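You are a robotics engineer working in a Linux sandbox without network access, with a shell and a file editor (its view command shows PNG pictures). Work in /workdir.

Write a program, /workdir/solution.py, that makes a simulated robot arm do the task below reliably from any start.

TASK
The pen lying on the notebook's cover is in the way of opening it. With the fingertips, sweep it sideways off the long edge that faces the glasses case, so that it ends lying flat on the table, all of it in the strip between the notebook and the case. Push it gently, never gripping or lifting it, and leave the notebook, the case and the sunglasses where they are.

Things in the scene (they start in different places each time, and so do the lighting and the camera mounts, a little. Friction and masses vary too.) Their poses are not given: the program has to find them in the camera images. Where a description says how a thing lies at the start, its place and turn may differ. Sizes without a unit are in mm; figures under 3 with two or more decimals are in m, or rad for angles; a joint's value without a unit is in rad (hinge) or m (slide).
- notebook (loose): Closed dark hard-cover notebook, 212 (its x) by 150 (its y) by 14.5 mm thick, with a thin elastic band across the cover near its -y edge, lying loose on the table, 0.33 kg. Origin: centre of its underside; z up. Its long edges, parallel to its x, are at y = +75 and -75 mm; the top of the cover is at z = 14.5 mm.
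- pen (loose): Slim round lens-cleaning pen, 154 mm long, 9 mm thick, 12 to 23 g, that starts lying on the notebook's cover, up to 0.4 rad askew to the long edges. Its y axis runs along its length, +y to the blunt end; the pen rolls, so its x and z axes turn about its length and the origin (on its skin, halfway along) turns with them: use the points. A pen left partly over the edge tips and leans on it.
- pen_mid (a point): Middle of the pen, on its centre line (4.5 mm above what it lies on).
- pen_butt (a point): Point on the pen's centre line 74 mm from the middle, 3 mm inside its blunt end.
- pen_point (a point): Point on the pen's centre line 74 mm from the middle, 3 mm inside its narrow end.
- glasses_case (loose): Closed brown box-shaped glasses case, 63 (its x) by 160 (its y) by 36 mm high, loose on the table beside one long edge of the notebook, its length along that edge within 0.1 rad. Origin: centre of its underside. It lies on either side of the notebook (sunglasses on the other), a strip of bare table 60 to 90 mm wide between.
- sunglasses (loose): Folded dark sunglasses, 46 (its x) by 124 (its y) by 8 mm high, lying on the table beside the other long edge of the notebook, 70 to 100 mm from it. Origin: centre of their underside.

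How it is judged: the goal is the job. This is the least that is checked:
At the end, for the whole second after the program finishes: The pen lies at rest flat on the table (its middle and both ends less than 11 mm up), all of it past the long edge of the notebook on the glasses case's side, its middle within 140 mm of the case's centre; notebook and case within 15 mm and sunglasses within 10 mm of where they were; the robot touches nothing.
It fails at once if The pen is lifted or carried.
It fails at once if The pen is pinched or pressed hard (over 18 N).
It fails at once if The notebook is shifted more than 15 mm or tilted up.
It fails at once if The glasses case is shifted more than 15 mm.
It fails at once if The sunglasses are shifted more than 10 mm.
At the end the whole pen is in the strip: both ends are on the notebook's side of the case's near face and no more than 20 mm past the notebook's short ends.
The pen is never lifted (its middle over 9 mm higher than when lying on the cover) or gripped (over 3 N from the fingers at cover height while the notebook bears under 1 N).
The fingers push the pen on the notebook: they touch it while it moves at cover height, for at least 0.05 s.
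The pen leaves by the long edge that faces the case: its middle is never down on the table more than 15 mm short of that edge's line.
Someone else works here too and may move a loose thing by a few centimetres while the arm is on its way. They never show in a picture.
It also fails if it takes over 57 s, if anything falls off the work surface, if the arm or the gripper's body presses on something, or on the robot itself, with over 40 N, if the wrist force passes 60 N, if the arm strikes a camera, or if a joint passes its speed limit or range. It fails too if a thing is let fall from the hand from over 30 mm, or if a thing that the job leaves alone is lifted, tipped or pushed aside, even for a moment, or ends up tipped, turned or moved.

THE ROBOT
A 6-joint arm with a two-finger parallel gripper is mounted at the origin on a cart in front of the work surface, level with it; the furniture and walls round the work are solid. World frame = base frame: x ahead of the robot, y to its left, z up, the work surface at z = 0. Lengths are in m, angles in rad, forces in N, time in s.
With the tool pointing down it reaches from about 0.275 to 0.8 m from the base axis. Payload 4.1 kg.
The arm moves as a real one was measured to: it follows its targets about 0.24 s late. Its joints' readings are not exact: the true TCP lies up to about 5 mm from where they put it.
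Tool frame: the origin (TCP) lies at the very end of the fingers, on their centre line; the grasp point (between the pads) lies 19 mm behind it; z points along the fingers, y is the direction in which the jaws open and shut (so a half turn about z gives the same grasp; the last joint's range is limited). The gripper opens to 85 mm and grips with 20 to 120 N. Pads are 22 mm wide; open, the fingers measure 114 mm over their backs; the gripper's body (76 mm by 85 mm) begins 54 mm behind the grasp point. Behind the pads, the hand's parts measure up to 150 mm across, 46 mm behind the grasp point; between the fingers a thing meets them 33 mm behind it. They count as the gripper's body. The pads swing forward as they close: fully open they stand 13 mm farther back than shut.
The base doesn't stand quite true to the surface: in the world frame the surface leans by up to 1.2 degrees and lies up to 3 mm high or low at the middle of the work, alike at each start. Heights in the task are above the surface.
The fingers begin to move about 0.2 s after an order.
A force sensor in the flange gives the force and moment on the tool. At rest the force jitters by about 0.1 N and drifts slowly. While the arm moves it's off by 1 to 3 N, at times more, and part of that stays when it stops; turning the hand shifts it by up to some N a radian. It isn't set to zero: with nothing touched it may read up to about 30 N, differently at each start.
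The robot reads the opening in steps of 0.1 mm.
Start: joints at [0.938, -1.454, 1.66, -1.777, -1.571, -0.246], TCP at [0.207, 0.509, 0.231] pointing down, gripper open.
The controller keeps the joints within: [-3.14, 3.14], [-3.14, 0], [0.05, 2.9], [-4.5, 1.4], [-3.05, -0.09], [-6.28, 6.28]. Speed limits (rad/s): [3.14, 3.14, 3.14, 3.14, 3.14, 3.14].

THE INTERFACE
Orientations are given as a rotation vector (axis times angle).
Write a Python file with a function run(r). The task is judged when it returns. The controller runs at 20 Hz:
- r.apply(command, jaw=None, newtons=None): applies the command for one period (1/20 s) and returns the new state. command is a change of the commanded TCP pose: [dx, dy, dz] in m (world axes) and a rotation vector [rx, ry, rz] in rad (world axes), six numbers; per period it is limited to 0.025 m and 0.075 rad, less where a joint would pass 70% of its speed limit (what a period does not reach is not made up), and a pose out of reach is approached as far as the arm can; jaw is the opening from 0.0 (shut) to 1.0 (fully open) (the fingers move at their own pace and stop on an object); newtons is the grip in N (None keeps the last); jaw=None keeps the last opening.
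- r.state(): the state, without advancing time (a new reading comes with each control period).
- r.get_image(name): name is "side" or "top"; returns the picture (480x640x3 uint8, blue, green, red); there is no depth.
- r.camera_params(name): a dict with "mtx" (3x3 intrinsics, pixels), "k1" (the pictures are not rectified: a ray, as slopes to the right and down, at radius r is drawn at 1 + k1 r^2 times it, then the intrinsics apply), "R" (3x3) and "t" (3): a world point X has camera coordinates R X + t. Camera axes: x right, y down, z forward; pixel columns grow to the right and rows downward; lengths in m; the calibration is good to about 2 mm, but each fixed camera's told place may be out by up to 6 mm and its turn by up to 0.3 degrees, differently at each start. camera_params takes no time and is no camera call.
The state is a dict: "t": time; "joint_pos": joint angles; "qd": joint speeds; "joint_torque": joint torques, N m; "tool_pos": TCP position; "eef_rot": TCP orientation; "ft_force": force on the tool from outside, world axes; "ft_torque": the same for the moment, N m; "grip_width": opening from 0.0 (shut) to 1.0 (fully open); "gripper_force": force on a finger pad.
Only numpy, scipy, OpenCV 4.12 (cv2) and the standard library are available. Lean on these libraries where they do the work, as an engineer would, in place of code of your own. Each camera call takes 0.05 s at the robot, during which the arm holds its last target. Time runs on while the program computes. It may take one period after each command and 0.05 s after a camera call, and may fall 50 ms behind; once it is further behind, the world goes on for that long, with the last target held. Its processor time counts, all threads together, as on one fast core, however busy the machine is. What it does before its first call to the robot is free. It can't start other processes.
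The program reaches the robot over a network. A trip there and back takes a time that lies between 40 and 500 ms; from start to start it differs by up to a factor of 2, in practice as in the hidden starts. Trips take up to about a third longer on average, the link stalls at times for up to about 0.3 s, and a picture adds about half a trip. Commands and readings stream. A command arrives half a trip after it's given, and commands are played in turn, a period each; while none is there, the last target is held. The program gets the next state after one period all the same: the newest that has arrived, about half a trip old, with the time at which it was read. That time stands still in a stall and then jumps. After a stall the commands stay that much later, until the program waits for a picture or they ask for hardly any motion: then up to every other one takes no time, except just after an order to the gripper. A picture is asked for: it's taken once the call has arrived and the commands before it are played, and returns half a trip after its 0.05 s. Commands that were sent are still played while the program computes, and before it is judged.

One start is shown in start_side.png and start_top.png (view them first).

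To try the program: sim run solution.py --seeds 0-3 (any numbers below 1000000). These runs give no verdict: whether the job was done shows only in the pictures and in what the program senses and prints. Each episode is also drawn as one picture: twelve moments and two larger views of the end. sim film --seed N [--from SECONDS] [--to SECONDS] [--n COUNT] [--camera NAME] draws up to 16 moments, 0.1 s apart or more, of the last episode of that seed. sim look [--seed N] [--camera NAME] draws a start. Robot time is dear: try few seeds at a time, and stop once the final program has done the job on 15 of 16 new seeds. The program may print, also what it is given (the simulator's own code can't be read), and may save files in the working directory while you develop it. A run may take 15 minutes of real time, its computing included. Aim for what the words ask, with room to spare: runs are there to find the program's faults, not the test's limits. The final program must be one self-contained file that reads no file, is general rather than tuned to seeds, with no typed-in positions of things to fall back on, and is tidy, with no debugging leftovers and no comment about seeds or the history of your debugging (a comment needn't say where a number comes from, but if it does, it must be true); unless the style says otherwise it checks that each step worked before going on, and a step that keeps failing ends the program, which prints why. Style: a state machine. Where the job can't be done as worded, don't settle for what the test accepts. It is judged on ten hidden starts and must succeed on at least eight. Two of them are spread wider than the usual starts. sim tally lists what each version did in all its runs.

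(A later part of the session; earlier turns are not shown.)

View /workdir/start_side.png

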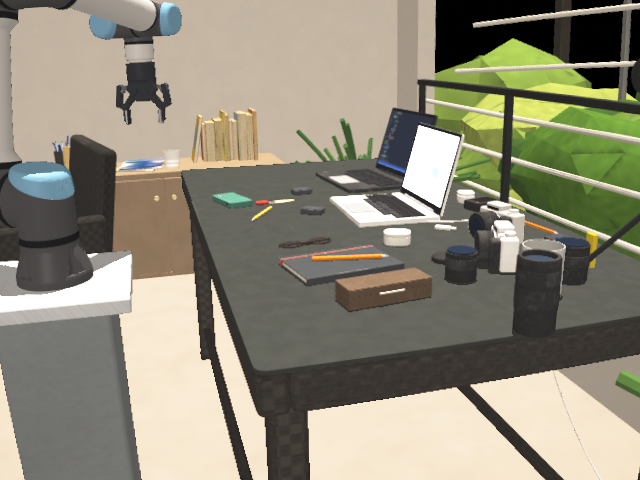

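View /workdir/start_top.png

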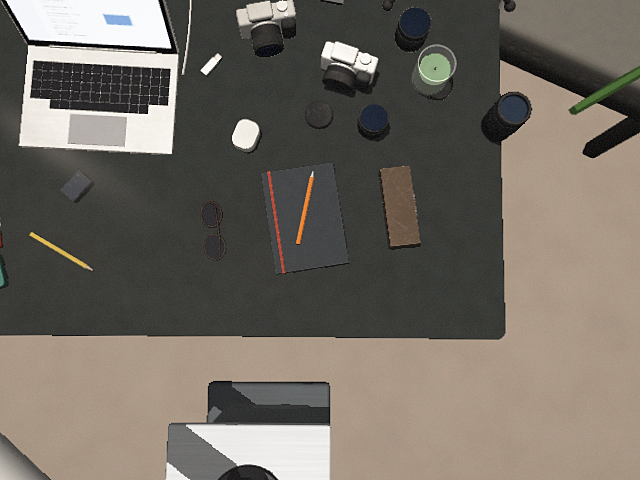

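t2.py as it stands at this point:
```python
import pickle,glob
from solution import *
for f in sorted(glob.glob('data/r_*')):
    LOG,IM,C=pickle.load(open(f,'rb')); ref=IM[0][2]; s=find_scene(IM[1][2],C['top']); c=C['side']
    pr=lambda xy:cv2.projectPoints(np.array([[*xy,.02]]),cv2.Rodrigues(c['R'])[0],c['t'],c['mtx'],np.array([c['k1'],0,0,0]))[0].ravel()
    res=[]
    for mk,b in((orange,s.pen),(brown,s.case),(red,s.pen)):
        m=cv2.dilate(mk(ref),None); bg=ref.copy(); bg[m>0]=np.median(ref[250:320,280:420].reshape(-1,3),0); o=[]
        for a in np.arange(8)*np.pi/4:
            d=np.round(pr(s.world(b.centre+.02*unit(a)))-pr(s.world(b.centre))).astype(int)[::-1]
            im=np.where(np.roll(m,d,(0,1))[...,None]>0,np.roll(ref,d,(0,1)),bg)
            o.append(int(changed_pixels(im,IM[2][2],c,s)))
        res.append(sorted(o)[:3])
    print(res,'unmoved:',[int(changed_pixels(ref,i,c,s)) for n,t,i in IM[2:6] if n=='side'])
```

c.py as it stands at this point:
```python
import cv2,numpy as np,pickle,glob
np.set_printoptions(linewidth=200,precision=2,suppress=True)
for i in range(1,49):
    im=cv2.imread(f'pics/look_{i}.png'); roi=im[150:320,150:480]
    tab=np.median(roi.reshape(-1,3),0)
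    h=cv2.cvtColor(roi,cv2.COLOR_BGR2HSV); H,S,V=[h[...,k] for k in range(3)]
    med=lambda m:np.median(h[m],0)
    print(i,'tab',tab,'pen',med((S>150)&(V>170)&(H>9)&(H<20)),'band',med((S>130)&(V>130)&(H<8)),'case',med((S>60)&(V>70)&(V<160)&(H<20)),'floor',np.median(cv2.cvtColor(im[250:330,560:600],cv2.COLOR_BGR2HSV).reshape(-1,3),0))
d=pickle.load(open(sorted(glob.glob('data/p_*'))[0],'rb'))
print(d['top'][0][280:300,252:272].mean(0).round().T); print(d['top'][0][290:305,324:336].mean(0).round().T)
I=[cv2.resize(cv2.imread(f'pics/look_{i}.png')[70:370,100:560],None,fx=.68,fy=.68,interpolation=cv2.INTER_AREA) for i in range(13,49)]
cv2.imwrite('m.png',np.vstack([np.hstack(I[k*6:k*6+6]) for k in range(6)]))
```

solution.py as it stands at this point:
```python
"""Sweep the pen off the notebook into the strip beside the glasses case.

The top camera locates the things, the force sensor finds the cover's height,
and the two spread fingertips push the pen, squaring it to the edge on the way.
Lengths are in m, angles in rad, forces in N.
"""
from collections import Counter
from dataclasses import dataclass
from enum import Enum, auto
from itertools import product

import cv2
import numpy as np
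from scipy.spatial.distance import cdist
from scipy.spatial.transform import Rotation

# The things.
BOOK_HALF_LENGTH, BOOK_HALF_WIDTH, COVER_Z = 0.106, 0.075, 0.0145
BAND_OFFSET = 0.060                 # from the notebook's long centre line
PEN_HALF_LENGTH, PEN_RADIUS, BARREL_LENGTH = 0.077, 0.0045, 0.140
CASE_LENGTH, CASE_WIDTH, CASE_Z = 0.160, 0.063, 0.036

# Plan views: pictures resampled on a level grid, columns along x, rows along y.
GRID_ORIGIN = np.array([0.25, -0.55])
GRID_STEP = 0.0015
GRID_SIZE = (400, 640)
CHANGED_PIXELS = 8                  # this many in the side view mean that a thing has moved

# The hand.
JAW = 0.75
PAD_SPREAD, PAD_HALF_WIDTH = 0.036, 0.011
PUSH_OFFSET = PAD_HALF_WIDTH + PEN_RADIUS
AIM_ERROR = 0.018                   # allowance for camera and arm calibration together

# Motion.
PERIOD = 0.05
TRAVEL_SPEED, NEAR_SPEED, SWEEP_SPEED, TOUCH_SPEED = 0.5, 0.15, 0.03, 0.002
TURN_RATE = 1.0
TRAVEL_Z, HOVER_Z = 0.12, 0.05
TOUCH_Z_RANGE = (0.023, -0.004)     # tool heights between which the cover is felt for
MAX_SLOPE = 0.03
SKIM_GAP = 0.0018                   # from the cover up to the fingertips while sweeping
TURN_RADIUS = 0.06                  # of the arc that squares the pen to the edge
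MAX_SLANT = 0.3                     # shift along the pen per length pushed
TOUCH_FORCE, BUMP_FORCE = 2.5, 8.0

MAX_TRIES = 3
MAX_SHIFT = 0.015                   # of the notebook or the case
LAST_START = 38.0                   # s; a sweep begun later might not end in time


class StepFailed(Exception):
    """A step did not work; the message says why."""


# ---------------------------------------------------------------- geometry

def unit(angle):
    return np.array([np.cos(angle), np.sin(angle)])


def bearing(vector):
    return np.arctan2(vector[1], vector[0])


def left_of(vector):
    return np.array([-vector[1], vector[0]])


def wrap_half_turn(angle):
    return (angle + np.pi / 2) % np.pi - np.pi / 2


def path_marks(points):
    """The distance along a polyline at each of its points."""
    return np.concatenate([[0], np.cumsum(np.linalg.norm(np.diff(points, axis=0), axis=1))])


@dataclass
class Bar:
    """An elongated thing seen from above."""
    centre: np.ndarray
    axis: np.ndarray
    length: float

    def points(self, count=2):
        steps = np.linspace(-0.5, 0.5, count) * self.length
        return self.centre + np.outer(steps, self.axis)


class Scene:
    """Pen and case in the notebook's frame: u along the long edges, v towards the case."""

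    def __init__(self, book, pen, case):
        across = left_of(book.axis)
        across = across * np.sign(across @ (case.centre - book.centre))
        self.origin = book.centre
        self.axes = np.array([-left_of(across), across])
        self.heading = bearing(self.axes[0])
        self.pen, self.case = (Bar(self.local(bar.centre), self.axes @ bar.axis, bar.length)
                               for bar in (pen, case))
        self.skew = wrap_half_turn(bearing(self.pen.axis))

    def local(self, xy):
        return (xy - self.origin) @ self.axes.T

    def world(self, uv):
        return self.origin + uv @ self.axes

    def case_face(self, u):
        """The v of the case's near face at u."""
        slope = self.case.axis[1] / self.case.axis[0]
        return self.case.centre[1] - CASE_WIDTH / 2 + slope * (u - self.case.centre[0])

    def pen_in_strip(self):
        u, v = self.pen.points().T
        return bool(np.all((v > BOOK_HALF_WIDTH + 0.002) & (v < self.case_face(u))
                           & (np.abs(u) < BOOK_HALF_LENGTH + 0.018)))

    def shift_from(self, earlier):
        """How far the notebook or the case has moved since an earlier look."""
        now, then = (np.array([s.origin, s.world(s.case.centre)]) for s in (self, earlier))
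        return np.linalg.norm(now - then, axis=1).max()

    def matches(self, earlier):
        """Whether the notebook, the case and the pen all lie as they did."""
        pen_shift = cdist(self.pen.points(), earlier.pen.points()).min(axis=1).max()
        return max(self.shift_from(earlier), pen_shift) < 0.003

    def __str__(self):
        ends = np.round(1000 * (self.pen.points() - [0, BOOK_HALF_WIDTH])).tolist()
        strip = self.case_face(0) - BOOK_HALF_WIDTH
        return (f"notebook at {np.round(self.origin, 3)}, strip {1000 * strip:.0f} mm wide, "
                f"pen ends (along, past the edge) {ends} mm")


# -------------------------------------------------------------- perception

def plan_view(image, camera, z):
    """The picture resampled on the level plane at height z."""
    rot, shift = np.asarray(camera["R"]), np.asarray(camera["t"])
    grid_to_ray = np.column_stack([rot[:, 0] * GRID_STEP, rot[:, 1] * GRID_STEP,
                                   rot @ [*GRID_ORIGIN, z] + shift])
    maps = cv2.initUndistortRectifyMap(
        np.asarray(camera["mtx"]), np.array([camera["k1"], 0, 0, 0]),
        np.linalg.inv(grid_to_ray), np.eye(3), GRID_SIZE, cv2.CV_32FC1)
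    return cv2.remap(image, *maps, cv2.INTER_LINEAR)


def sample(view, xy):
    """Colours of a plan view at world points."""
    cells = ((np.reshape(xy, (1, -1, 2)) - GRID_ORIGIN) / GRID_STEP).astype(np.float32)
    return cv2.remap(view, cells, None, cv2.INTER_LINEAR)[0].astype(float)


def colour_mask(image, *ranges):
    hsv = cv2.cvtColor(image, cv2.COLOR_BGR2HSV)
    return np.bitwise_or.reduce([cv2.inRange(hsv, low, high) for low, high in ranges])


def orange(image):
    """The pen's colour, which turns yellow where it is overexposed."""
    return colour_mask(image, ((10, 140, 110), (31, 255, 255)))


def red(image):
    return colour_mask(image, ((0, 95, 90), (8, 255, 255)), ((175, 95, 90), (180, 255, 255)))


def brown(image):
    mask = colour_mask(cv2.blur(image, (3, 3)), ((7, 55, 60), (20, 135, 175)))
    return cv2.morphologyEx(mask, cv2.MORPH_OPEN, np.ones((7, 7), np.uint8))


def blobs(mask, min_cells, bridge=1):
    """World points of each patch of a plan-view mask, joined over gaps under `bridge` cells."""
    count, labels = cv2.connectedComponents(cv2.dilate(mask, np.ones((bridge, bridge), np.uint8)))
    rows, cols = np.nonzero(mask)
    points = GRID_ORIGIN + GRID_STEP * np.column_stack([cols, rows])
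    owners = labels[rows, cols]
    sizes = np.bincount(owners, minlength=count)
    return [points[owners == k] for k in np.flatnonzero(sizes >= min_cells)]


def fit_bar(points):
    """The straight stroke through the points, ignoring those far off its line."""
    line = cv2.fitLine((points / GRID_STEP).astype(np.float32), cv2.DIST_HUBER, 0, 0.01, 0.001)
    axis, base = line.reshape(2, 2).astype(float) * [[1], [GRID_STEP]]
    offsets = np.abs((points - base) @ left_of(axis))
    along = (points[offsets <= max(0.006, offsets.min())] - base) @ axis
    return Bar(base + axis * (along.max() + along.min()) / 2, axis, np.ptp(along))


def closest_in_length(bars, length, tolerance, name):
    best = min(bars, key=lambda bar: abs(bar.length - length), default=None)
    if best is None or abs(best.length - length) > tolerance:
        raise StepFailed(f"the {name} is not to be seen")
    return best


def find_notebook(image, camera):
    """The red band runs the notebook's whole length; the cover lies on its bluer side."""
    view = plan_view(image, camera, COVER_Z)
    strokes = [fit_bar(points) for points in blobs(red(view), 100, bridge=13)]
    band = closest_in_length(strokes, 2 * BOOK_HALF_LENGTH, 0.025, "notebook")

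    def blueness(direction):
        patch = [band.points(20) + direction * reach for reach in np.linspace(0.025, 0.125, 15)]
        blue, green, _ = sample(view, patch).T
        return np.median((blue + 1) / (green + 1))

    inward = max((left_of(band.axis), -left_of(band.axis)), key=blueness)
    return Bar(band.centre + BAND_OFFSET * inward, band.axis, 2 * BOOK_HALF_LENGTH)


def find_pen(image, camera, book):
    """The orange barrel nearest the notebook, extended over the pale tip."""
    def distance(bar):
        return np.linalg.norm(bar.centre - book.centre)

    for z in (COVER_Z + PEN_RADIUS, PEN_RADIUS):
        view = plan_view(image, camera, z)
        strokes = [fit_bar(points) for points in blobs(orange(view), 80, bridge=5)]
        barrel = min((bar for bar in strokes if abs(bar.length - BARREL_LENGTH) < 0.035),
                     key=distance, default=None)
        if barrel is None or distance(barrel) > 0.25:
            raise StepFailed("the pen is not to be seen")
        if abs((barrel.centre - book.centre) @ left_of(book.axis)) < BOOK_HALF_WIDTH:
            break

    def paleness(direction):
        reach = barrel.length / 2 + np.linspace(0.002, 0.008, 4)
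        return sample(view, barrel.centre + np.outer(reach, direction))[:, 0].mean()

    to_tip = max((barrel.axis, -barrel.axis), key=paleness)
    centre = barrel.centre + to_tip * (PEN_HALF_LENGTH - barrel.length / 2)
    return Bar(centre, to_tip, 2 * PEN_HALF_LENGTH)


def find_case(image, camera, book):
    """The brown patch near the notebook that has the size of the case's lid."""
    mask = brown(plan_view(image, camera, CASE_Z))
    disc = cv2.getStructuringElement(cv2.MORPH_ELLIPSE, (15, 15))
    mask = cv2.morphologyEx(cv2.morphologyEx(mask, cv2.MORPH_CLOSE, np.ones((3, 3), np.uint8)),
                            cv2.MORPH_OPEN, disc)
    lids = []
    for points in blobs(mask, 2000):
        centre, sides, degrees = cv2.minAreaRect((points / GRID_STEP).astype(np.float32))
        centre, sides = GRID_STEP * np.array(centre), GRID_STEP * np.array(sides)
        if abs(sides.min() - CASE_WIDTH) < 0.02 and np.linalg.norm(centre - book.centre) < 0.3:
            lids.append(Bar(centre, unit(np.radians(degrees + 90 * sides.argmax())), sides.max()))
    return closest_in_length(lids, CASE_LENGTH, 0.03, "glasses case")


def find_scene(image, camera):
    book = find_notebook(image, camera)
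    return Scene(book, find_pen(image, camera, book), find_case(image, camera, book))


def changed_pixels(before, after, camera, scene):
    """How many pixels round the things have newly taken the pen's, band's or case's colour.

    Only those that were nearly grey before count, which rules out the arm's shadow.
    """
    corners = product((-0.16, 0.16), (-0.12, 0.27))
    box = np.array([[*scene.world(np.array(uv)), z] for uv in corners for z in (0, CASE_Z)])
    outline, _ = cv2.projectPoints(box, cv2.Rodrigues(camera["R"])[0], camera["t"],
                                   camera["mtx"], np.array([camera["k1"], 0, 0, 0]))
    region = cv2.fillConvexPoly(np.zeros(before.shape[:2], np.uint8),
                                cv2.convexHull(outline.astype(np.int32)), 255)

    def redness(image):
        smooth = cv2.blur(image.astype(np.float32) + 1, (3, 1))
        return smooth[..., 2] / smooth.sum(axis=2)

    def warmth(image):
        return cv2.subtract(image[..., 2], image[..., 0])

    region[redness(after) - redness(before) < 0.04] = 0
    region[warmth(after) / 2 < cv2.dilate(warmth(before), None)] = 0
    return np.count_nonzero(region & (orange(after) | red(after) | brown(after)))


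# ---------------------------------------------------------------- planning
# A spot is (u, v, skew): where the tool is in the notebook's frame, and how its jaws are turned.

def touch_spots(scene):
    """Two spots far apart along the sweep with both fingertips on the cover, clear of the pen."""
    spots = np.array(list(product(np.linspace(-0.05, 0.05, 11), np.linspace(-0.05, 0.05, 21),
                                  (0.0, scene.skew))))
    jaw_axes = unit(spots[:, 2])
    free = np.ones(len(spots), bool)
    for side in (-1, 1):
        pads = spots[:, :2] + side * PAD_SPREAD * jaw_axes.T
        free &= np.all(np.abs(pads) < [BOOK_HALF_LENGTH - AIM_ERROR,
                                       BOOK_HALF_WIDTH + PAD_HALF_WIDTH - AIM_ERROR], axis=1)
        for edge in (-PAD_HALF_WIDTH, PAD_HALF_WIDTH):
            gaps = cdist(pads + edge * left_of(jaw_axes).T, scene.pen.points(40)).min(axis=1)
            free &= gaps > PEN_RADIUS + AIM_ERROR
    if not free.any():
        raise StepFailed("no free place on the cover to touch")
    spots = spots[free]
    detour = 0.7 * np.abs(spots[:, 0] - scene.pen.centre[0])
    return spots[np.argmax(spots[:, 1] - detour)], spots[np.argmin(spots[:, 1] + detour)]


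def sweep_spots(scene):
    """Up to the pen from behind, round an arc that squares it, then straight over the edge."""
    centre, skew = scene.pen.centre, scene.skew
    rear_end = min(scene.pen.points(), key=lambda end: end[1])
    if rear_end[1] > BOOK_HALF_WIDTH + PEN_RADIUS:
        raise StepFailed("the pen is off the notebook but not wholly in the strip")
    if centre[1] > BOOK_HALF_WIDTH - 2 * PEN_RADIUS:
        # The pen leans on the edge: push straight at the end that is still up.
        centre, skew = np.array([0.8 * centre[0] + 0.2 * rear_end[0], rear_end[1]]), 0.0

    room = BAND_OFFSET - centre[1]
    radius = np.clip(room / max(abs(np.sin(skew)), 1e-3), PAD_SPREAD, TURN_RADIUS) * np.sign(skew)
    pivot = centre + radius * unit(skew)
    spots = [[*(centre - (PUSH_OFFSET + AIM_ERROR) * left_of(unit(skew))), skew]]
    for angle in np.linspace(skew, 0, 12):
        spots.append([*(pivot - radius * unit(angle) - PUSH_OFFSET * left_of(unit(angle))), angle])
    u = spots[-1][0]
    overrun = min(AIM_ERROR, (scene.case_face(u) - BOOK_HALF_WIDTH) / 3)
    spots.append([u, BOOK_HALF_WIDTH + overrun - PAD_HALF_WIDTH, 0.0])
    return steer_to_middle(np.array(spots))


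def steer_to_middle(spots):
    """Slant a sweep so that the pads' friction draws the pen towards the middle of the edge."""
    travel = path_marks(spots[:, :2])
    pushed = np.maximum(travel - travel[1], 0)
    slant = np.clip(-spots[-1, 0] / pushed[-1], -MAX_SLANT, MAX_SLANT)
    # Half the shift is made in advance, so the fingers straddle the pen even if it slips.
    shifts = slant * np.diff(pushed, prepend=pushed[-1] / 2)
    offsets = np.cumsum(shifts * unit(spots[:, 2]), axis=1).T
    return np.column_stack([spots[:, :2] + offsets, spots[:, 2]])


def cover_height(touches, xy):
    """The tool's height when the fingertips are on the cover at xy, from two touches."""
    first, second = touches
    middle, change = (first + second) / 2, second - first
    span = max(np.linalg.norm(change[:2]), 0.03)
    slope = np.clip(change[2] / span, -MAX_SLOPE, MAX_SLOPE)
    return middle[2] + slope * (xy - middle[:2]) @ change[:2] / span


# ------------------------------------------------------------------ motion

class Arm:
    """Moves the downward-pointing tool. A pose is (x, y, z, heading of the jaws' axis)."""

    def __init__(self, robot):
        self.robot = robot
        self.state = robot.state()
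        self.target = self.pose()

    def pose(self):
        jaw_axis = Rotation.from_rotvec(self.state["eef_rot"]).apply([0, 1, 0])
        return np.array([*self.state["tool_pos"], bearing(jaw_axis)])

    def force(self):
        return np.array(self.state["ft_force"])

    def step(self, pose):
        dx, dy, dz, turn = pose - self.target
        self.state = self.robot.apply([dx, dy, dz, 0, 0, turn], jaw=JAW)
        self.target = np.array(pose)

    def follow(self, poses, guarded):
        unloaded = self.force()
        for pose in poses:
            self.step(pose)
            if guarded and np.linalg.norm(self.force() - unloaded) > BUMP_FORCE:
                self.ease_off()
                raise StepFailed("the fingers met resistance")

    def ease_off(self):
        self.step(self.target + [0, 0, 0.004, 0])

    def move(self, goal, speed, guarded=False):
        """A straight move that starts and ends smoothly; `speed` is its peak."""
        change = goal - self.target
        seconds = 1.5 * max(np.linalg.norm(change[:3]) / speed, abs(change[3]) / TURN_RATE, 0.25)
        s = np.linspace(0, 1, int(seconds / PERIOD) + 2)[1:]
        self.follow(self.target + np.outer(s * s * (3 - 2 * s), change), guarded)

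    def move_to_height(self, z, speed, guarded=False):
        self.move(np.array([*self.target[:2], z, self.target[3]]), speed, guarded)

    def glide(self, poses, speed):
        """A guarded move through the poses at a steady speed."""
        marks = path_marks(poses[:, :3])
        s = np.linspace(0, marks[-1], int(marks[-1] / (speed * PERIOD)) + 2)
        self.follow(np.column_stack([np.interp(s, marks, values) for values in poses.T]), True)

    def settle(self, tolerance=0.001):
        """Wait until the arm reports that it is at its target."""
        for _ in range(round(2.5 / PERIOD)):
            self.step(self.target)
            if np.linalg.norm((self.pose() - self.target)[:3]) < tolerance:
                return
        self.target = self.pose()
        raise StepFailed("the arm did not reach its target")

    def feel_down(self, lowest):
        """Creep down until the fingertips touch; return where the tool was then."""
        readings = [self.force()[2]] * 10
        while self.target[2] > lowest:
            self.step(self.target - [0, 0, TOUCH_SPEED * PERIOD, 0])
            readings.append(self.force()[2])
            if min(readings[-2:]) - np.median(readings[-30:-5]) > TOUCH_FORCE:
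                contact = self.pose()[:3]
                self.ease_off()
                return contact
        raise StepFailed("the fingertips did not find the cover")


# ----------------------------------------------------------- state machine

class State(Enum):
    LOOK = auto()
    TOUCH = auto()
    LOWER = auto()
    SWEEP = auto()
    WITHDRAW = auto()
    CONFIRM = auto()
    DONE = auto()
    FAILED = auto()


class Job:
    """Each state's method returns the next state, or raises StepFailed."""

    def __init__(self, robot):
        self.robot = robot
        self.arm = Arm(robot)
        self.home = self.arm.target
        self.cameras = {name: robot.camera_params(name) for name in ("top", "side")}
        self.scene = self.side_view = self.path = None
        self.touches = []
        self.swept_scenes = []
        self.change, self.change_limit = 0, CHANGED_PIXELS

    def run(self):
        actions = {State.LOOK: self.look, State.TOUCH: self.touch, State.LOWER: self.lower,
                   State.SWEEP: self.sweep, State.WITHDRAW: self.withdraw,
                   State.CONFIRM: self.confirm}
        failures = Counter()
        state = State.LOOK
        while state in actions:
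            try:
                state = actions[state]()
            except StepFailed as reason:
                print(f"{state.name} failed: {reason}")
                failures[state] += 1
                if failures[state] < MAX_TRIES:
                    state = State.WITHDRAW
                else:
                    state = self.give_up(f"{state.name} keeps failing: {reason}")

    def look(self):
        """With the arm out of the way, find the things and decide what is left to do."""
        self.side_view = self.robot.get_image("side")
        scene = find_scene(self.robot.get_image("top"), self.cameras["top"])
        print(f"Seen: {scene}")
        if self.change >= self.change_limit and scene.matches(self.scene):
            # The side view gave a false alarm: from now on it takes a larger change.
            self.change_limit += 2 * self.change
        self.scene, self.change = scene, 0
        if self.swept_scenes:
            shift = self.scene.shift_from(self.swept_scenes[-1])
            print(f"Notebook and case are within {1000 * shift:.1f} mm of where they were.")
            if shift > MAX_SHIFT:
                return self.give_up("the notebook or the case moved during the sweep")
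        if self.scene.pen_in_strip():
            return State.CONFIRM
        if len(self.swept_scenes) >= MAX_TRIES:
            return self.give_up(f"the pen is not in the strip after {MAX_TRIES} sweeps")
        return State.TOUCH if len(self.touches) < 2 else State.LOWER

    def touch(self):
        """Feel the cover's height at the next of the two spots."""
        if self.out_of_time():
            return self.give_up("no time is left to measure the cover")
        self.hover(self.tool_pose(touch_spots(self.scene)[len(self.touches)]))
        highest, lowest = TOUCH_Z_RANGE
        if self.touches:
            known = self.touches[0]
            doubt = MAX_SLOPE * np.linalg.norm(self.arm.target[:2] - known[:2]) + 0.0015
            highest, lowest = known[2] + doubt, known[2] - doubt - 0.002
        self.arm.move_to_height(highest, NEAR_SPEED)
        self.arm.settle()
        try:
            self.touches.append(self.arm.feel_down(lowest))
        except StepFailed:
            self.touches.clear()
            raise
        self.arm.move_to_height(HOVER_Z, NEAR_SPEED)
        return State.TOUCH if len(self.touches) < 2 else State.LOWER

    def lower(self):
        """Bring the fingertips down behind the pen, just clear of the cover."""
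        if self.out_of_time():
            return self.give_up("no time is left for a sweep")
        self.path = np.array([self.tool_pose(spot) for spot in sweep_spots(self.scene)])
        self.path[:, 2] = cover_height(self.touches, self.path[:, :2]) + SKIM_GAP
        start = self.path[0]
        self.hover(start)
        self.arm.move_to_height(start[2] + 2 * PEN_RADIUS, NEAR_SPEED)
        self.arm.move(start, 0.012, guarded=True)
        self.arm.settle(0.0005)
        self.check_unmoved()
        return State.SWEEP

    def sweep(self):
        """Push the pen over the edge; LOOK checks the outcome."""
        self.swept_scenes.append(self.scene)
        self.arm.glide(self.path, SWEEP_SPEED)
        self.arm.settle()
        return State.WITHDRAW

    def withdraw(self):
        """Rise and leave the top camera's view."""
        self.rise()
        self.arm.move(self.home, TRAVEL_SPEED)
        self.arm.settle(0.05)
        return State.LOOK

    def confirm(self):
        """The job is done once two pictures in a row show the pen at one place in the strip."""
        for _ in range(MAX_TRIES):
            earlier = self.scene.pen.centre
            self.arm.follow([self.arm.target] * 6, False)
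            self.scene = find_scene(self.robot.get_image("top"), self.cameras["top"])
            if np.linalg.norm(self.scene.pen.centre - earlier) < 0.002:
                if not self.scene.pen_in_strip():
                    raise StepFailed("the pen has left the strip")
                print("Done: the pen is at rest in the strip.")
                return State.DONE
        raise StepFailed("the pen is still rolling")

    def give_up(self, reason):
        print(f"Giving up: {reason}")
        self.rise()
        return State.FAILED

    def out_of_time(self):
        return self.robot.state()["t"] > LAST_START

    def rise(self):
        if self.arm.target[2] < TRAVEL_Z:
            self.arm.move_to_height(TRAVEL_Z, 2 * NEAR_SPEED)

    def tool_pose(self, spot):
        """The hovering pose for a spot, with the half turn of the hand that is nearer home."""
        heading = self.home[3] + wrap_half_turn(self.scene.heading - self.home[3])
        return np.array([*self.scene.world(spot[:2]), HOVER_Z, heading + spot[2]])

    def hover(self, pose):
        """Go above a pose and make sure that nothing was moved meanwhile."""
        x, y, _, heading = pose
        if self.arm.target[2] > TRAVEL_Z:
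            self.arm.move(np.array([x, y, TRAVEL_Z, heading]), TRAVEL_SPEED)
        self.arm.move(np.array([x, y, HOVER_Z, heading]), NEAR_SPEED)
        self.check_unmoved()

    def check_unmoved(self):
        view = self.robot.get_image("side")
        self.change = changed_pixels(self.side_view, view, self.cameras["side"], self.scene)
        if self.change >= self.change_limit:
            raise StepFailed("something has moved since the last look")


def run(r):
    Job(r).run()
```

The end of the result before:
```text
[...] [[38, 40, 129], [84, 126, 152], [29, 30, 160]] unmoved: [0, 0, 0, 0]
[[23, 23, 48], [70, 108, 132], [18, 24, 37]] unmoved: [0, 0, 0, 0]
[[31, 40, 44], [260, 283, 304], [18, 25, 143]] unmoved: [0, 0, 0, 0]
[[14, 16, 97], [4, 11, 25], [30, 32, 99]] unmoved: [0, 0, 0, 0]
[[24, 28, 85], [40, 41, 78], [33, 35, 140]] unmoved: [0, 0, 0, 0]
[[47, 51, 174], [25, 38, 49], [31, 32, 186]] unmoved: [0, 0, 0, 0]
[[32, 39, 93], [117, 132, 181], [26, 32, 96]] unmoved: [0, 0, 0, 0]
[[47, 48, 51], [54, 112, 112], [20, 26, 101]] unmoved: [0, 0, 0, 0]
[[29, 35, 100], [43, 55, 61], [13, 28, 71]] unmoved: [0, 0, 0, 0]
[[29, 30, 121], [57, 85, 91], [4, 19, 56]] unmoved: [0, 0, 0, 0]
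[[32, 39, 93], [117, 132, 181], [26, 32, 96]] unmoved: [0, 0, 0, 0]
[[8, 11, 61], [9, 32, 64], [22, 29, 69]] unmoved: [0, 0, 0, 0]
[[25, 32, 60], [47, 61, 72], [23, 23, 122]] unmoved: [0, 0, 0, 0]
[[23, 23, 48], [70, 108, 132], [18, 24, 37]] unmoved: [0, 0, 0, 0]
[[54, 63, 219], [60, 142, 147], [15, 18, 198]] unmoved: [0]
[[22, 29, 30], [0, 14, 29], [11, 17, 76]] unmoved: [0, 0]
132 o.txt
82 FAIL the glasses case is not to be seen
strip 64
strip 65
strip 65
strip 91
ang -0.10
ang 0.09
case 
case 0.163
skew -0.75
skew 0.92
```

```bash
cd /workdir; python3 -c "
from solution import *
import pickle,glob
c=pickle.load(open(sorted(glob.glob('data/p_*'))[3],'rb'))['top'][1]
im=cv2.imread('pics/look_79.png'); v=plan_view(im,c,CASE_Z); h=cv2.cvtColor(cv2.blur(v,(3,3)),cv2.COLOR_BGR2HSV)
g=lambda m:cv2.cvtColor(m,cv2.COLOR_GRAY2BGR)
cv2.imwrite('m.png',np.hstack([v,g(brown(v)),g(cv2.multiply(h[...,0],8)),g(h[...,1]),g(h[...,2])]))
b=find_notebook(im,c)
for d in np.arange(-.26,.27,.02): print(round(d,2),sample(h,b.centre+d*left_of(b.axis)))"
```

View /workdir/m.png

```text
-0.26 [[93. 22. 70.]]
-0.24 [[90. 27. 70.]]
-0.22 [[100.  33.  72.]]
-0.2 [[ 16.  60. 117.]]
-0.18 [[ 14.  64. 118.]]
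-0.16 [[ 14.  61. 112.]]
-0.14 [[96. 27. 72.]]
-0.12 [[88. 25. 71.]]
-0.1 [[89. 23. 69.]]
-0.08 [[100.  32.  61.]]
-0.06 [[  3. 115. 145.]]
-0.04 [[104.  44.  93.]]
-0.02 [[ 14. 115. 150.]]
-0.0 [[105.  49.  93.]]
0.02 [[106.  45.  92.]]
0.04 [[104.  48.  90.]]
0.06 [[108.  47.  93.]]
0.08 [[100.  23.  67.]]
0.1 [[95. 29. 71.]]
0.12 [[91. 22. 72.]]
0.14 [[101.  29.  72.]]
0.16 [[99. 25. 71.]]
0.18 [[97. 24. 70.]]
0.2 [[98. 28. 72.]]
0.22 [[94. 22. 68.]]
0.24 [[88. 24. 69.]]
0.26 [[100.  27.  71.]]
```

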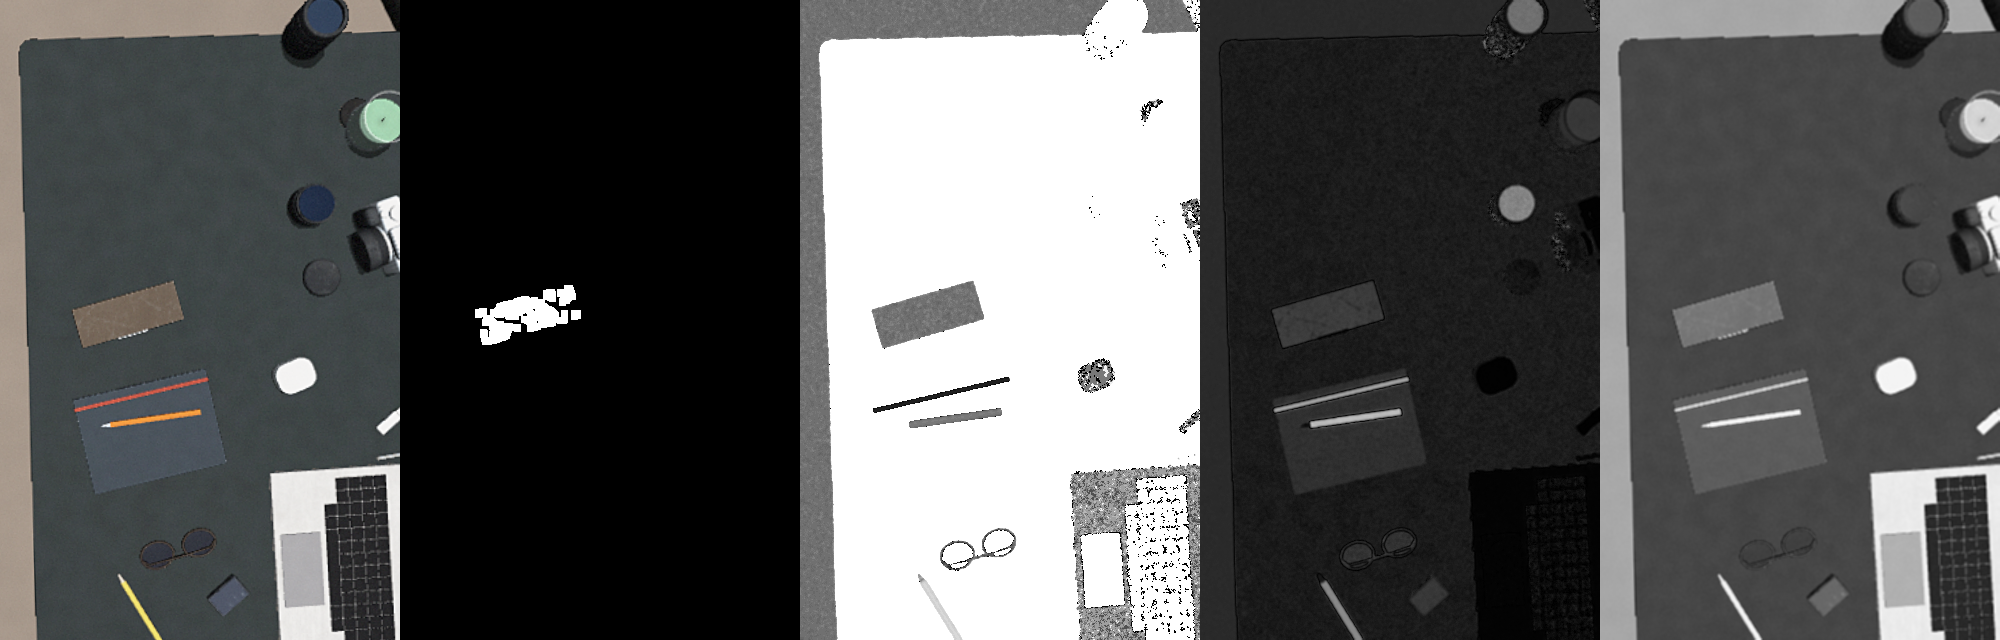

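```bash
cd /workdir; python3 - <<'E'
s=open('solution.py').read()
def rep(a,b):
    global s
    assert a in s,a
    s=s.replace(a,b)
rep('''def brown(image):
    mask = colour_mask(cv2.blur(image, (3, 3)), ((7, 55, 60), (20, 135, 175)))
''','''def brown(image, brightest=255):
    mask = colour_mask(cv2.medianBlur(image, 5), ((5, 45, 40), (22, 150, brightest)))
''')
rep("brown(plan_view(image, camera, CASE_Z))","brown(plan_view(image, camera, CASE_Z), brightest=145)  # the floor is a lighter brown")
rep('''def sample(view''','''def balance(image, camera):
    """Take out the light's tint and strength by giving the table a standard colour."""
    table = np.median(plan_view(image, camera, 0.0)[::4, ::4].reshape(-1, 3), axis=0)
    return cv2.transform(image, np.diag(TABLE_COLOUR / np.maximum(table, 1)))


def sample(view''')
rep('''    book = find_notebook(image, camera)
''','''    image = balance(image, camera)
    book = find_notebook(image, camera)
''')
rep("CHANGED_PIXELS = 8","TABLE_COLOUR = np.array([64, 67, 65])\nCHANGED_PIXELS = 8")
open('solution.py','w').write(s)
E
cat > t4.py <<'E'
from solution import *
import pickle,glob
c=pickle.load(open(sorted(glob.glob('data/p_*'))[3],'rb'))['top'][1]
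rng=np.random.default_rng(0); bad=0;R=[]
for i in range(1,129):
    im=cv2.imread(f'pics/look_{i}.png'); s=find_scene(im,c); a,b=touch_spots(s); p=sweep_spots(s)
    R.append([s.case_face(0)-.075,s.case.length,wrap_half_turn(bearing(s.case.axis)),*s.pen.centre,a[1]-b[1],p[-1,0]])
    for k in range(4):
        g=rng.uniform(.88,1.12,3)*rng.uniform(.6,1.35)
        try:
            t=find_scene(cv2.transform(im,np.diag(g)),c)
            if not t.matches(s): print(i,g.round(2),'diff',t.shift_from(s),np.linalg.norm(t.pen.centre-s.pen.centre))
        except StepFailed as e: print(i,g,e)
print(np.min(R,0).round(3),np.max(R,0).round(3))
E
python3 t4.py; python3 t2.py
```

```text
[ 0.062  0.154 -0.112 -0.032 -0.045  0.035 -0.031] [0.09  0.163 0.098 0.031 0.038 0.1   0.017]
[[14, 25, 83], [28, 47, 72], [25, 27, 30]] unmoved: [0, 0, 0, 0]
[[38, 40, 129], [94, 114, 128], [29, 30, 160]] unmoved: [0, 0, 0, 0]
[[23, 23, 48], [79, 96, 103], [18, 24, 37]] unmoved: [0, 0, 0, 0]
[[31, 40, 44], [126, 249, 271], [18, 25, 143]] unmoved: [0, 0, 0, 0]
[[14, 16, 97], [35, 37, 41], [30, 34, 110]] unmoved: [0, 0, 0, 0]
[[24, 28, 85], [41, 92, 103], [33, 35, 140]] unmoved: [0, 0, 0, 0]
[[47, 51, 174], [101, 107, 112], [31, 32, 186]] unmoved: [0, 0, 0, 0]
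[[32, 39, 93], [133, 163, 223], [26, 32, 96]] unmoved: [0, 0, 0, 0]
[[47, 48, 51], [68, 107, 123], [20, 26, 101]] unmoved: [0, 0, 0, 0]
[[29, 35, 100], [55, 74, 81], [13, 28, 71]] unmoved: [0, 0, 0, 0]
[[29, 30, 121], [75, 80, 82], [4, 19, 56]] unmoved: [0, 0, 0, 0]
[[32, 39, 93], [133, 163, 223], [26, 32, 96]] unmoved: [0, 0, 0, 0]
[[8, 11, 61], [11, 47, 108], [22, 29, 69]] unmoved: [0, 0, 0, 0]
[[25, 32, 60], [74, 83, 94], [23, 23, 122]] unmoved: [0, 0, 0, 0]
[[23, 23, 48], [79, 96, 103], [18, 24, 37]] unmoved: [0, 0, 0, 0]
[[54, 63, 219], [104, 141, 214], [15, 18, 198]] unmoved: [0]
[[22, 29, 30], [0, 20, 50], [11, 17, 76]] unmoved: [0, 0]
```

```bash
cd /workdir; sim run solution.py --seeds 1000-1001 | grep -v drawn; sim run solution.py --seeds 2000-2007 | tee f1.txt
```

```text
seed 1000: ran (30.42 s)
  peaks (forces smoothed over 0.04 s; joint_speed as a share of its limit): {'wrist_N': 15.2, 'joint_speed': 0.49}
  printed:
    Seen: notebook at [ 0.548 -0.044], strip 85 mm wide, pen ends (along, past the edge) [[-61.0, -64.0], [86.0, -110.0]] mm
    Seen: notebook at [ 0.548 -0.044], strip 85 mm wide, pen ends (along, past the edge) [[-77.0, 18.0], [77.0, 18.0]] mm
    Notebook and case are within 1.1 mm of where they were.
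    Done: the pen is at rest in the strip.
seed 1001: ran (28.76 s)
  peaks (forces smoothed over 0.04 s; joint_speed as a share of its limit): {'wrist_N': 12.84, 'joint_speed': 0.45}
  printed:
    Seen: notebook at [ 0.459 -0.278], strip 89 mm wide, pen ends (along, past the edge) [[-84.0, -112.0], [70.0, -107.0]] mm
    Seen: notebook at [ 0.459 -0.278], strip 89 mm wide, pen ends (along, past the edge) [[-78.0, 20.0], [76.0, 19.0]] mm
    Notebook and case are within 0.4 mm of where they were.
    Done: the pen is at rest in the strip.
2 run
seed 2000: ran (31.48 s)
  peaks (forces smoothed over 0.04 s; joint_speed as a share of its limit): {'wrist_N': 18.18, 'joint_speed': 0.41}
  printed:
    Seen: notebook at [ 0.512 -0.092], strip 70 mm wide, pen ends (along, past the edge) [[-88.0, -85.0], [66.0, -78.0]] mm
    Seen: notebook at [ 0.513 -0.092], strip 70 mm wide, pen ends (along, past the edge) [[-82.0, 18.0], [72.0, 18.0]] mm
    Notebook and case are within 0.8 mm of where they were.
    Done: the pen is at rest in the strip.
seed 2001: ran (31.97 s)
  peaks (forces smoothed over 0.04 s; joint_speed as a share of its limit): {'wrist_N': 16.69, 'joint_speed': 0.48}
  printed:
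    Seen: notebook at [ 0.577 -0.065], strip 81 mm wide, pen ends (along, past the edge) [[-68.0, -75.0], [82.0, -112.0]] mm
    Seen: notebook at [ 0.577 -0.065], strip 81 mm wide, pen ends (along, past the edge) [[-74.0, 19.0], [80.0, 18.0]] mm
    Notebook and case are within 0.2 mm of where they were.
    Done: the pen is at rest in the strip.
seed 2002: ran (28.94 s)
  peaks (forces smoothed over 0.04 s; joint_speed as a share of its limit): {'wrist_N': 15.1, 'joint_speed': 0.57}
  printed:
    Seen: notebook at [0.487 0.079], strip 73 mm wide, pen ends (along, past the edge) [[-72.0, -87.0], [75.0, -133.0]] mm
    Seen: notebook at [0.487 0.079], strip 73 mm wide, pen ends (along, past the edge) [[-75.0, 19.0], [79.0, 17.0]] mm
    Notebook and case are within 0.1 mm of where they were.
    Done: the pen is at rest in the strip.
seed 2003: ran (29.83 s)
  peaks (forces smoothed over 0.04 s; joint_speed as a share of its limit): {'wrist_N': 20.07, 'joint_speed': 0.54}
  printed:
    Seen: notebook at [ 0.484 -0.06 ], strip 81 mm wide, pen ends (along, past the edge) [[-57.0, -132.0], [46.0, -18.0]] mm
    Seen: notebook at [ 0.484 -0.06 ], strip 81 mm wide, pen ends (along, past the edge) [[-81.0, 18.0], [73.0, 19.0]] mm
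    Notebook and case are within 0.1 mm of where they were.
    Done: the pen is at rest in the strip.
seed 2004: ran (31.87 s)
  peaks (forces smoothed over 0.04 s; joint_speed as a share of its limit): {'wrist_N': 21.34, 'joint_speed': 0.56}
  printed:
    Seen: notebook at [ 0.507 -0.01 ], strip 89 mm wide, pen ends (along, past the edge) [[-48.0, -131.0], [90.0, -64.0]] mm
    Seen: notebook at [ 0.507 -0.01 ], strip 89 mm wide, pen ends (along, past the edge) [[-74.0, 19.0], [80.0, 20.0]] mm
    Notebook and case are within 0.3 mm of where they were.
    Done: the pen is at rest in the strip.
seed 2005: ran (26.39 s)
  peaks (forces smoothed over 0.04 s; joint_speed as a share of its limit): {'wrist_N': 12.12, 'joint_speed': 0.38}
  printed:
    Seen: notebook at [ 0.545 -0.186], strip 75 mm wide, pen ends (along, past the edge) [[59.0, -60.0], [-90.0, -20.0]] mm
    Seen: notebook at [ 0.545 -0.186], strip 75 mm wide, pen ends (along, past the edge) [[72.0, 19.0], [-82.0, 20.0]] mm
    Notebook and case are within 0.2 mm of where they were.
    Done: the pen is at rest in the strip.
seed 2006: ran (29.73 s)
  peaks (forces smoothed over 0.04 s; joint_speed as a share of its limit): {'wrist_N': 13.0, 'joint_speed': 0.58}
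  printed:
    Seen: notebook at [ 0.571 -0.056], strip 72 mm wide, pen ends (along, past the edge) [[83.0, -16.0], [-26.0, -125.0]] mm
    Seen: notebook at [ 0.571 -0.056], strip 72 mm wide, pen ends (along, past the edge) [[77.0, 21.0], [-77.0, 21.0]] mm
    Notebook and case are within 1.2 mm of where they were.
    Done: the pen is at rest in the strip.
seed 2007: ran (30.63 s)
  peaks (forces smoothed over 0.04 s; joint_speed as a share of its limit): {'wrist_N': 16.99, 'joint_speed': 0.46}
  printed:
    Seen: notebook at [ 0.503 -0.02 ], strip 74 mm wide, pen ends (along, past the edge) [[72.0, -77.0], [-82.0, -86.0]] mm
    Seen: notebook at [ 0.503 -0.02 ], strip 76 mm wide, pen ends (along, past the edge) [[76.0, 20.0], [-78.0, 20.0]] mm
    Notebook and case are within 1.5 mm of where they were.
    Done: the pen is at rest in the strip.
seed 2000 drawn, picture: /workdir/pics/film_40_2000.png
seed 2001 drawn, picture: /workdir/pics/film_40_2001.png
seed 2002 drawn, picture: /workdir/pics/film_40_2002.png
seed 2003 drawn, picture: /workdir/pics/film_40_2003.png
seed 2004 drawn, picture: /workdir/pics/film_40_2004.png
seed 2005 drawn, picture: /workdir/pics/film_40_2005.png
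seed 2006 drawn, picture: /workdir/pics/film_40_2006.png
seed 2007 drawn, picture: /workdir/pics/film_40_2007.png
8 run
```

```bash
cd /workdir; sim run solution.py --seeds 2008-2015 | grep -v drawn; sim tally
python3 - <<'E'
import cv2,glob,numpy as np,subprocess
T=[]
for s in range(2000,2016):
    p=subprocess.check_output(f'sim look --seed {s} --camera top',shell=True,text=True).split()[-1]
    a=cv2.imread(p); e=cv2.resize(cv2.imread(glob.glob(f'pics/film_*_{s}.png')[0])[675:,:600],(640,480))
    T.append(cv2.addWeighted(a,.8,e,.9,0)[90:350,100:530])
cv2.imwrite('m.png',np.vstack([np.hstack(T[k*4:k*4+4]) for k in range(4)]))
E
```

View /workdir/m.png

```text
seed 2008: ran (31.02 s)
  peaks (forces smoothed over 0.04 s; joint_speed as a share of its limit): {'wrist_N': 14.93, 'joint_speed': 0.53}
  printed:
    Seen: notebook at [0.522 0.021], strip 77 mm wide, pen ends (along, past the edge) [[85.0, -30.0], [-51.0, -102.0]] mm
    Seen: notebook at [0.522 0.021], strip 77 mm wide, pen ends (along, past the edge) [[78.0, 19.0], [-76.0, 19.0]] mm
    Notebook and case are within 0.1 mm of where they were.
    Done: the pen is at rest in the strip.
seed 2009: ran (30.46 s)
  peaks (forces smoothed over 0.04 s; joint_speed as a share of its limit): {'wrist_N': 19.34, 'joint_speed': 0.42}
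  printed:
    Seen: notebook at [0.531 0.036], strip 70 mm wide, pen ends (along, past the edge) [[-78.0, -27.0], [68.0, -78.0]] mm
    Seen: notebook at [0.531 0.036], strip 70 mm wide, pen ends (along, past the edge) [[-76.0, 19.0], [78.0, 18.0]] mm
    Notebook and case are within 0.3 mm of where they were.
    Done: the pen is at rest in the strip.
seed 2010: ran (30.39 s)
  peaks (forces smoothed over 0.04 s; joint_speed as a share of its limit): {'wrist_N': 15.9, 'joint_speed': 0.48}
  printed:
    Seen: notebook at [ 0.528 -0.159], strip 74 mm wide, pen ends (along, past the edge) [[94.0, -88.0], [-59.0, -75.0]] mm
    Seen: notebook at [ 0.528 -0.159], strip 74 mm wide, pen ends (along, past the edge) [[78.0, 19.0], [-76.0, 19.0]] mm
    Notebook and case are within 0.1 mm of where they were.
    Done: the pen is at rest in the strip.
seed 2011: ran (29.41 s)
  peaks (forces smoothed over 0.04 s; joint_speed as a share of its limit): {'wrist_N': 15.08, 'joint_speed': 0.45}
  printed:
    Seen: notebook at [ 0.564 -0.054], strip 74 mm wide, pen ends (along, past the edge) [[60.0, -33.0], [-74.0, -108.0]] mm
    Seen: notebook at [ 0.564 -0.054], strip 74 mm wide, pen ends (along, past the edge) [[75.0, 18.0], [-79.0, 19.0]] mm
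    Notebook and case are within 0.2 mm of where they were.
    Done: the pen is at rest in the strip.
seed 2012: ran (28.54 s)
  peaks (forces smoothed over 0.04 s; joint_speed as a share of its limit): {'wrist_N': 11.7, 'joint_speed': 0.36}
  printed:
    Seen: notebook at [ 0.567 -0.108], strip 80 mm wide, pen ends (along, past the edge) [[-75.0, -60.0], [76.0, -87.0]] mm
    Seen: notebook at [ 0.567 -0.108], strip 80 mm wide, pen ends (along, past the edge) [[-77.0, 19.0], [77.0, 18.0]] mm
    Notebook and case are within 0.2 mm of where they were.
    Done: the pen is at rest in the strip.
seed 2013: ran (30.36 s)
  peaks (forces smoothed over 0.04 s; joint_speed as a share of its limit): {'wrist_N': 13.5, 'joint_speed': 0.59}
  printed:
    Seen: notebook at [ 0.546 -0.225], strip 77 mm wide, pen ends (along, past the edge) [[79.0, -45.0], [-51.0, -128.0]] mm
    Seen: notebook at [ 0.547 -0.225], strip 78 mm wide, pen ends (along, past the edge) [[77.0, 18.0], [-77.0, 18.0]] mm
    Notebook and case are within 0.5 mm of where they were.
    Done: the pen is at rest in the strip.
seed 2014: ran (30.01 s)
  peaks (forces smoothed over 0.04 s; joint_speed as a share of its limit): {'wrist_N': 14.01, 'joint_speed': 0.52}
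  printed:
    Seen: notebook at [0.536 0.06 ], strip 89 mm wide, pen ends (along, past the edge) [[71.0, -125.0], [-81.0, -101.0]] mm
    Seen: notebook at [0.536 0.06 ], strip 89 mm wide, pen ends (along, past the edge) [[76.0, 20.0], [-78.0, 20.0]] mm
    Notebook and case are within 0.2 mm of where they were.
    Done: the pen is at rest in the strip.
seed 2015: ran (30.29 s)
  peaks (forces smoothed over 0.04 s; joint_speed as a share of its limit): {'wrist_N': 14.26, 'joint_speed': 0.52}
  printed:
    Seen: notebook at [ 0.587 -0.181], strip 84 mm wide, pen ends (along, past the edge) [[-73.0, -104.0], [74.0, -57.0]] mm
    Seen: notebook at [ 0.587 -0.181], strip 84 mm wide, pen ends (along, past the edge) [[-79.0, 19.0], [75.0, 19.0]] mm
    Notebook and case are within 0.1 mm of where they were.
    Done: the pen is at rest in the strip.
8 run
version 1, probe.py: 4 runs, on seeds 0-3; peak wrist force 0 N, highest fall 0 mm, largest shift of a thing to be left alone 0 mm
version 2, exp.py: 1 runs, on seeds 20; peak wrist force 21 N, highest fall 0 mm, largest shift of a thing to be left alone 1 mm
version 3, dev.py: 4 runs, on seeds 0-3; peak wrist force 17 N, highest fall 2 mm, largest shift of a thing to be left alone 0 mm
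version 4, dev.py: 6 runs, on seeds 17,20,23,34,42-43; peak wrist force 23 N, highest fall 2 mm, largest shift of a thing to be left alone 0 mm
version 5, dev.py: 3 runs, on seeds 34,36-37; peak wrist force 23 N, highest fall 2 mm, largest shift of a thing to be left alone 0 mm
version 6, inj1.py: 1 runs, on seeds 4; peak wrist force 16 N, highest fall 2 mm, largest shift of a thing to be left alone 0 mm
version 7, inj2.py: 1 runs, on seeds 1; peak wrist force 16 N, highest fall 2 mm, largest shift of a thing to be left alone 0 mm
version 8, solution.py: 8 runs, on seeds 1000-1007; peak wrist force 27 N, highest fall 3 mm, largest shift of a thing to be left alone 0 mm
version 9, dev.py: 2 runs, on seeds 1000-1001; peak wrist force 14 N, highest fall 0 mm, largest shift of a thing to be left alone 0 mm
version 10, solution.py as it stands: 18 runs, on seeds 1000-1001,2000-2015; peak wrist force 21 N, highest fall 3 mm, largest shift of a thing to be left alone 0 mm
```

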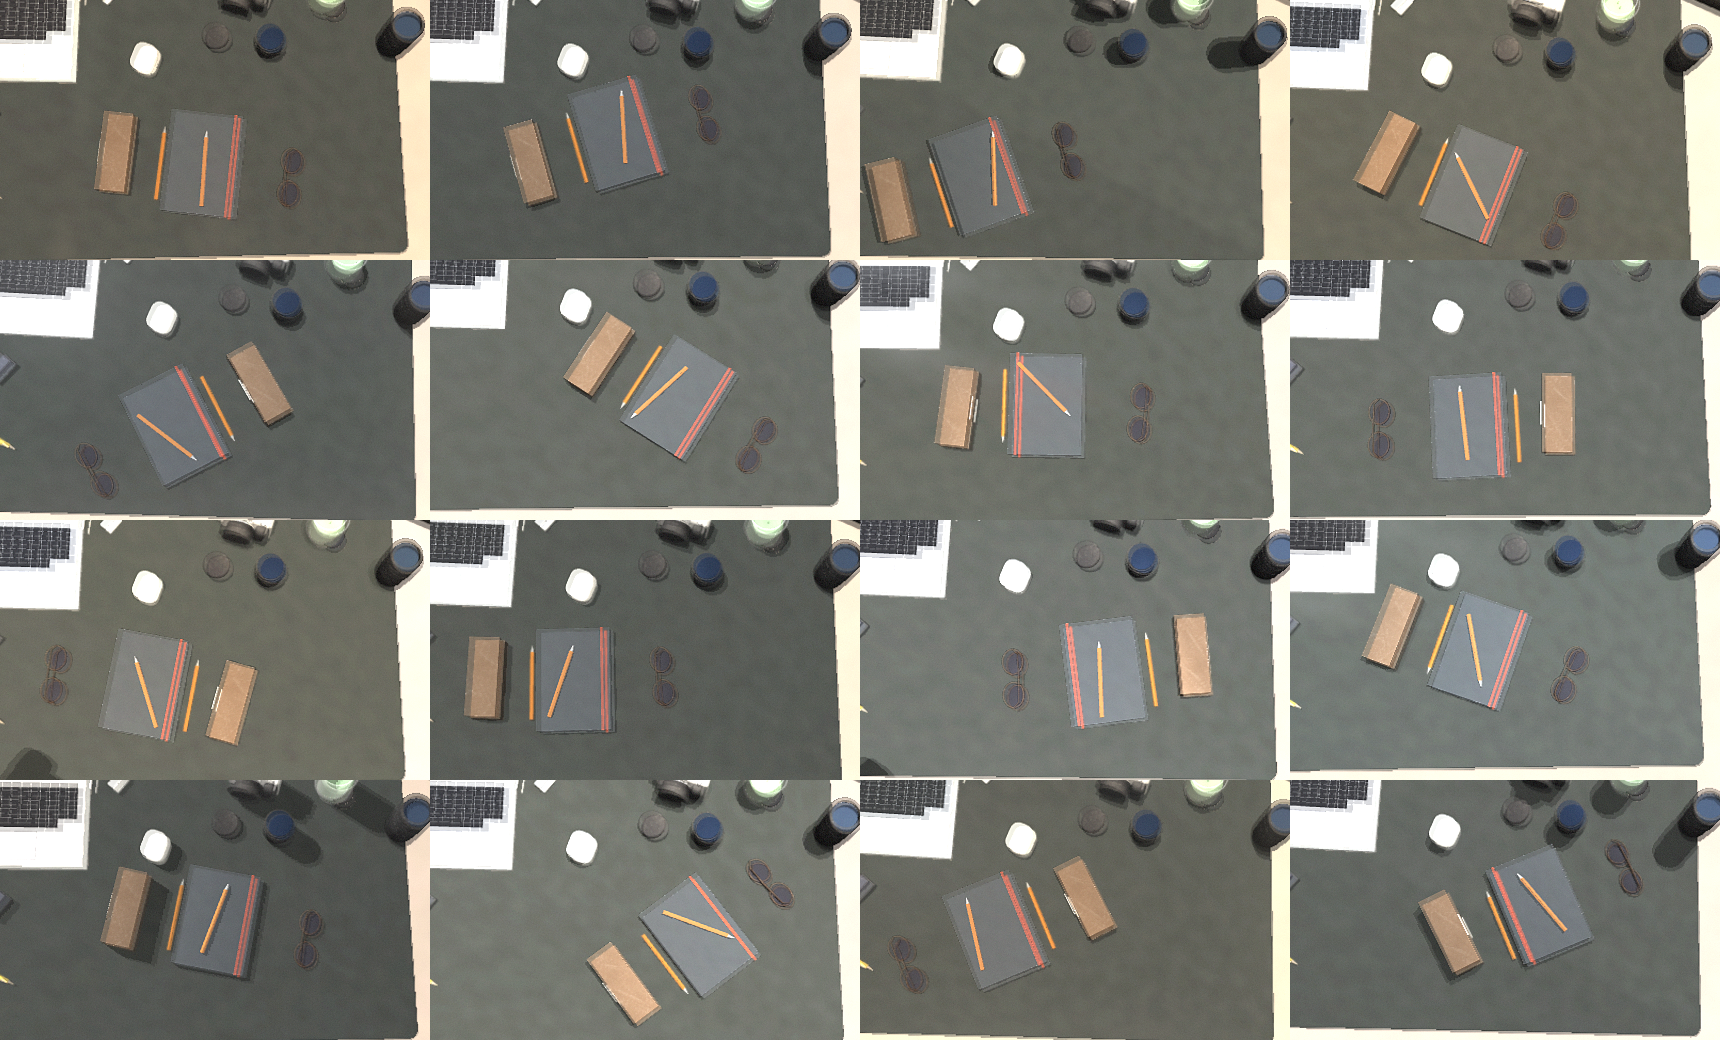

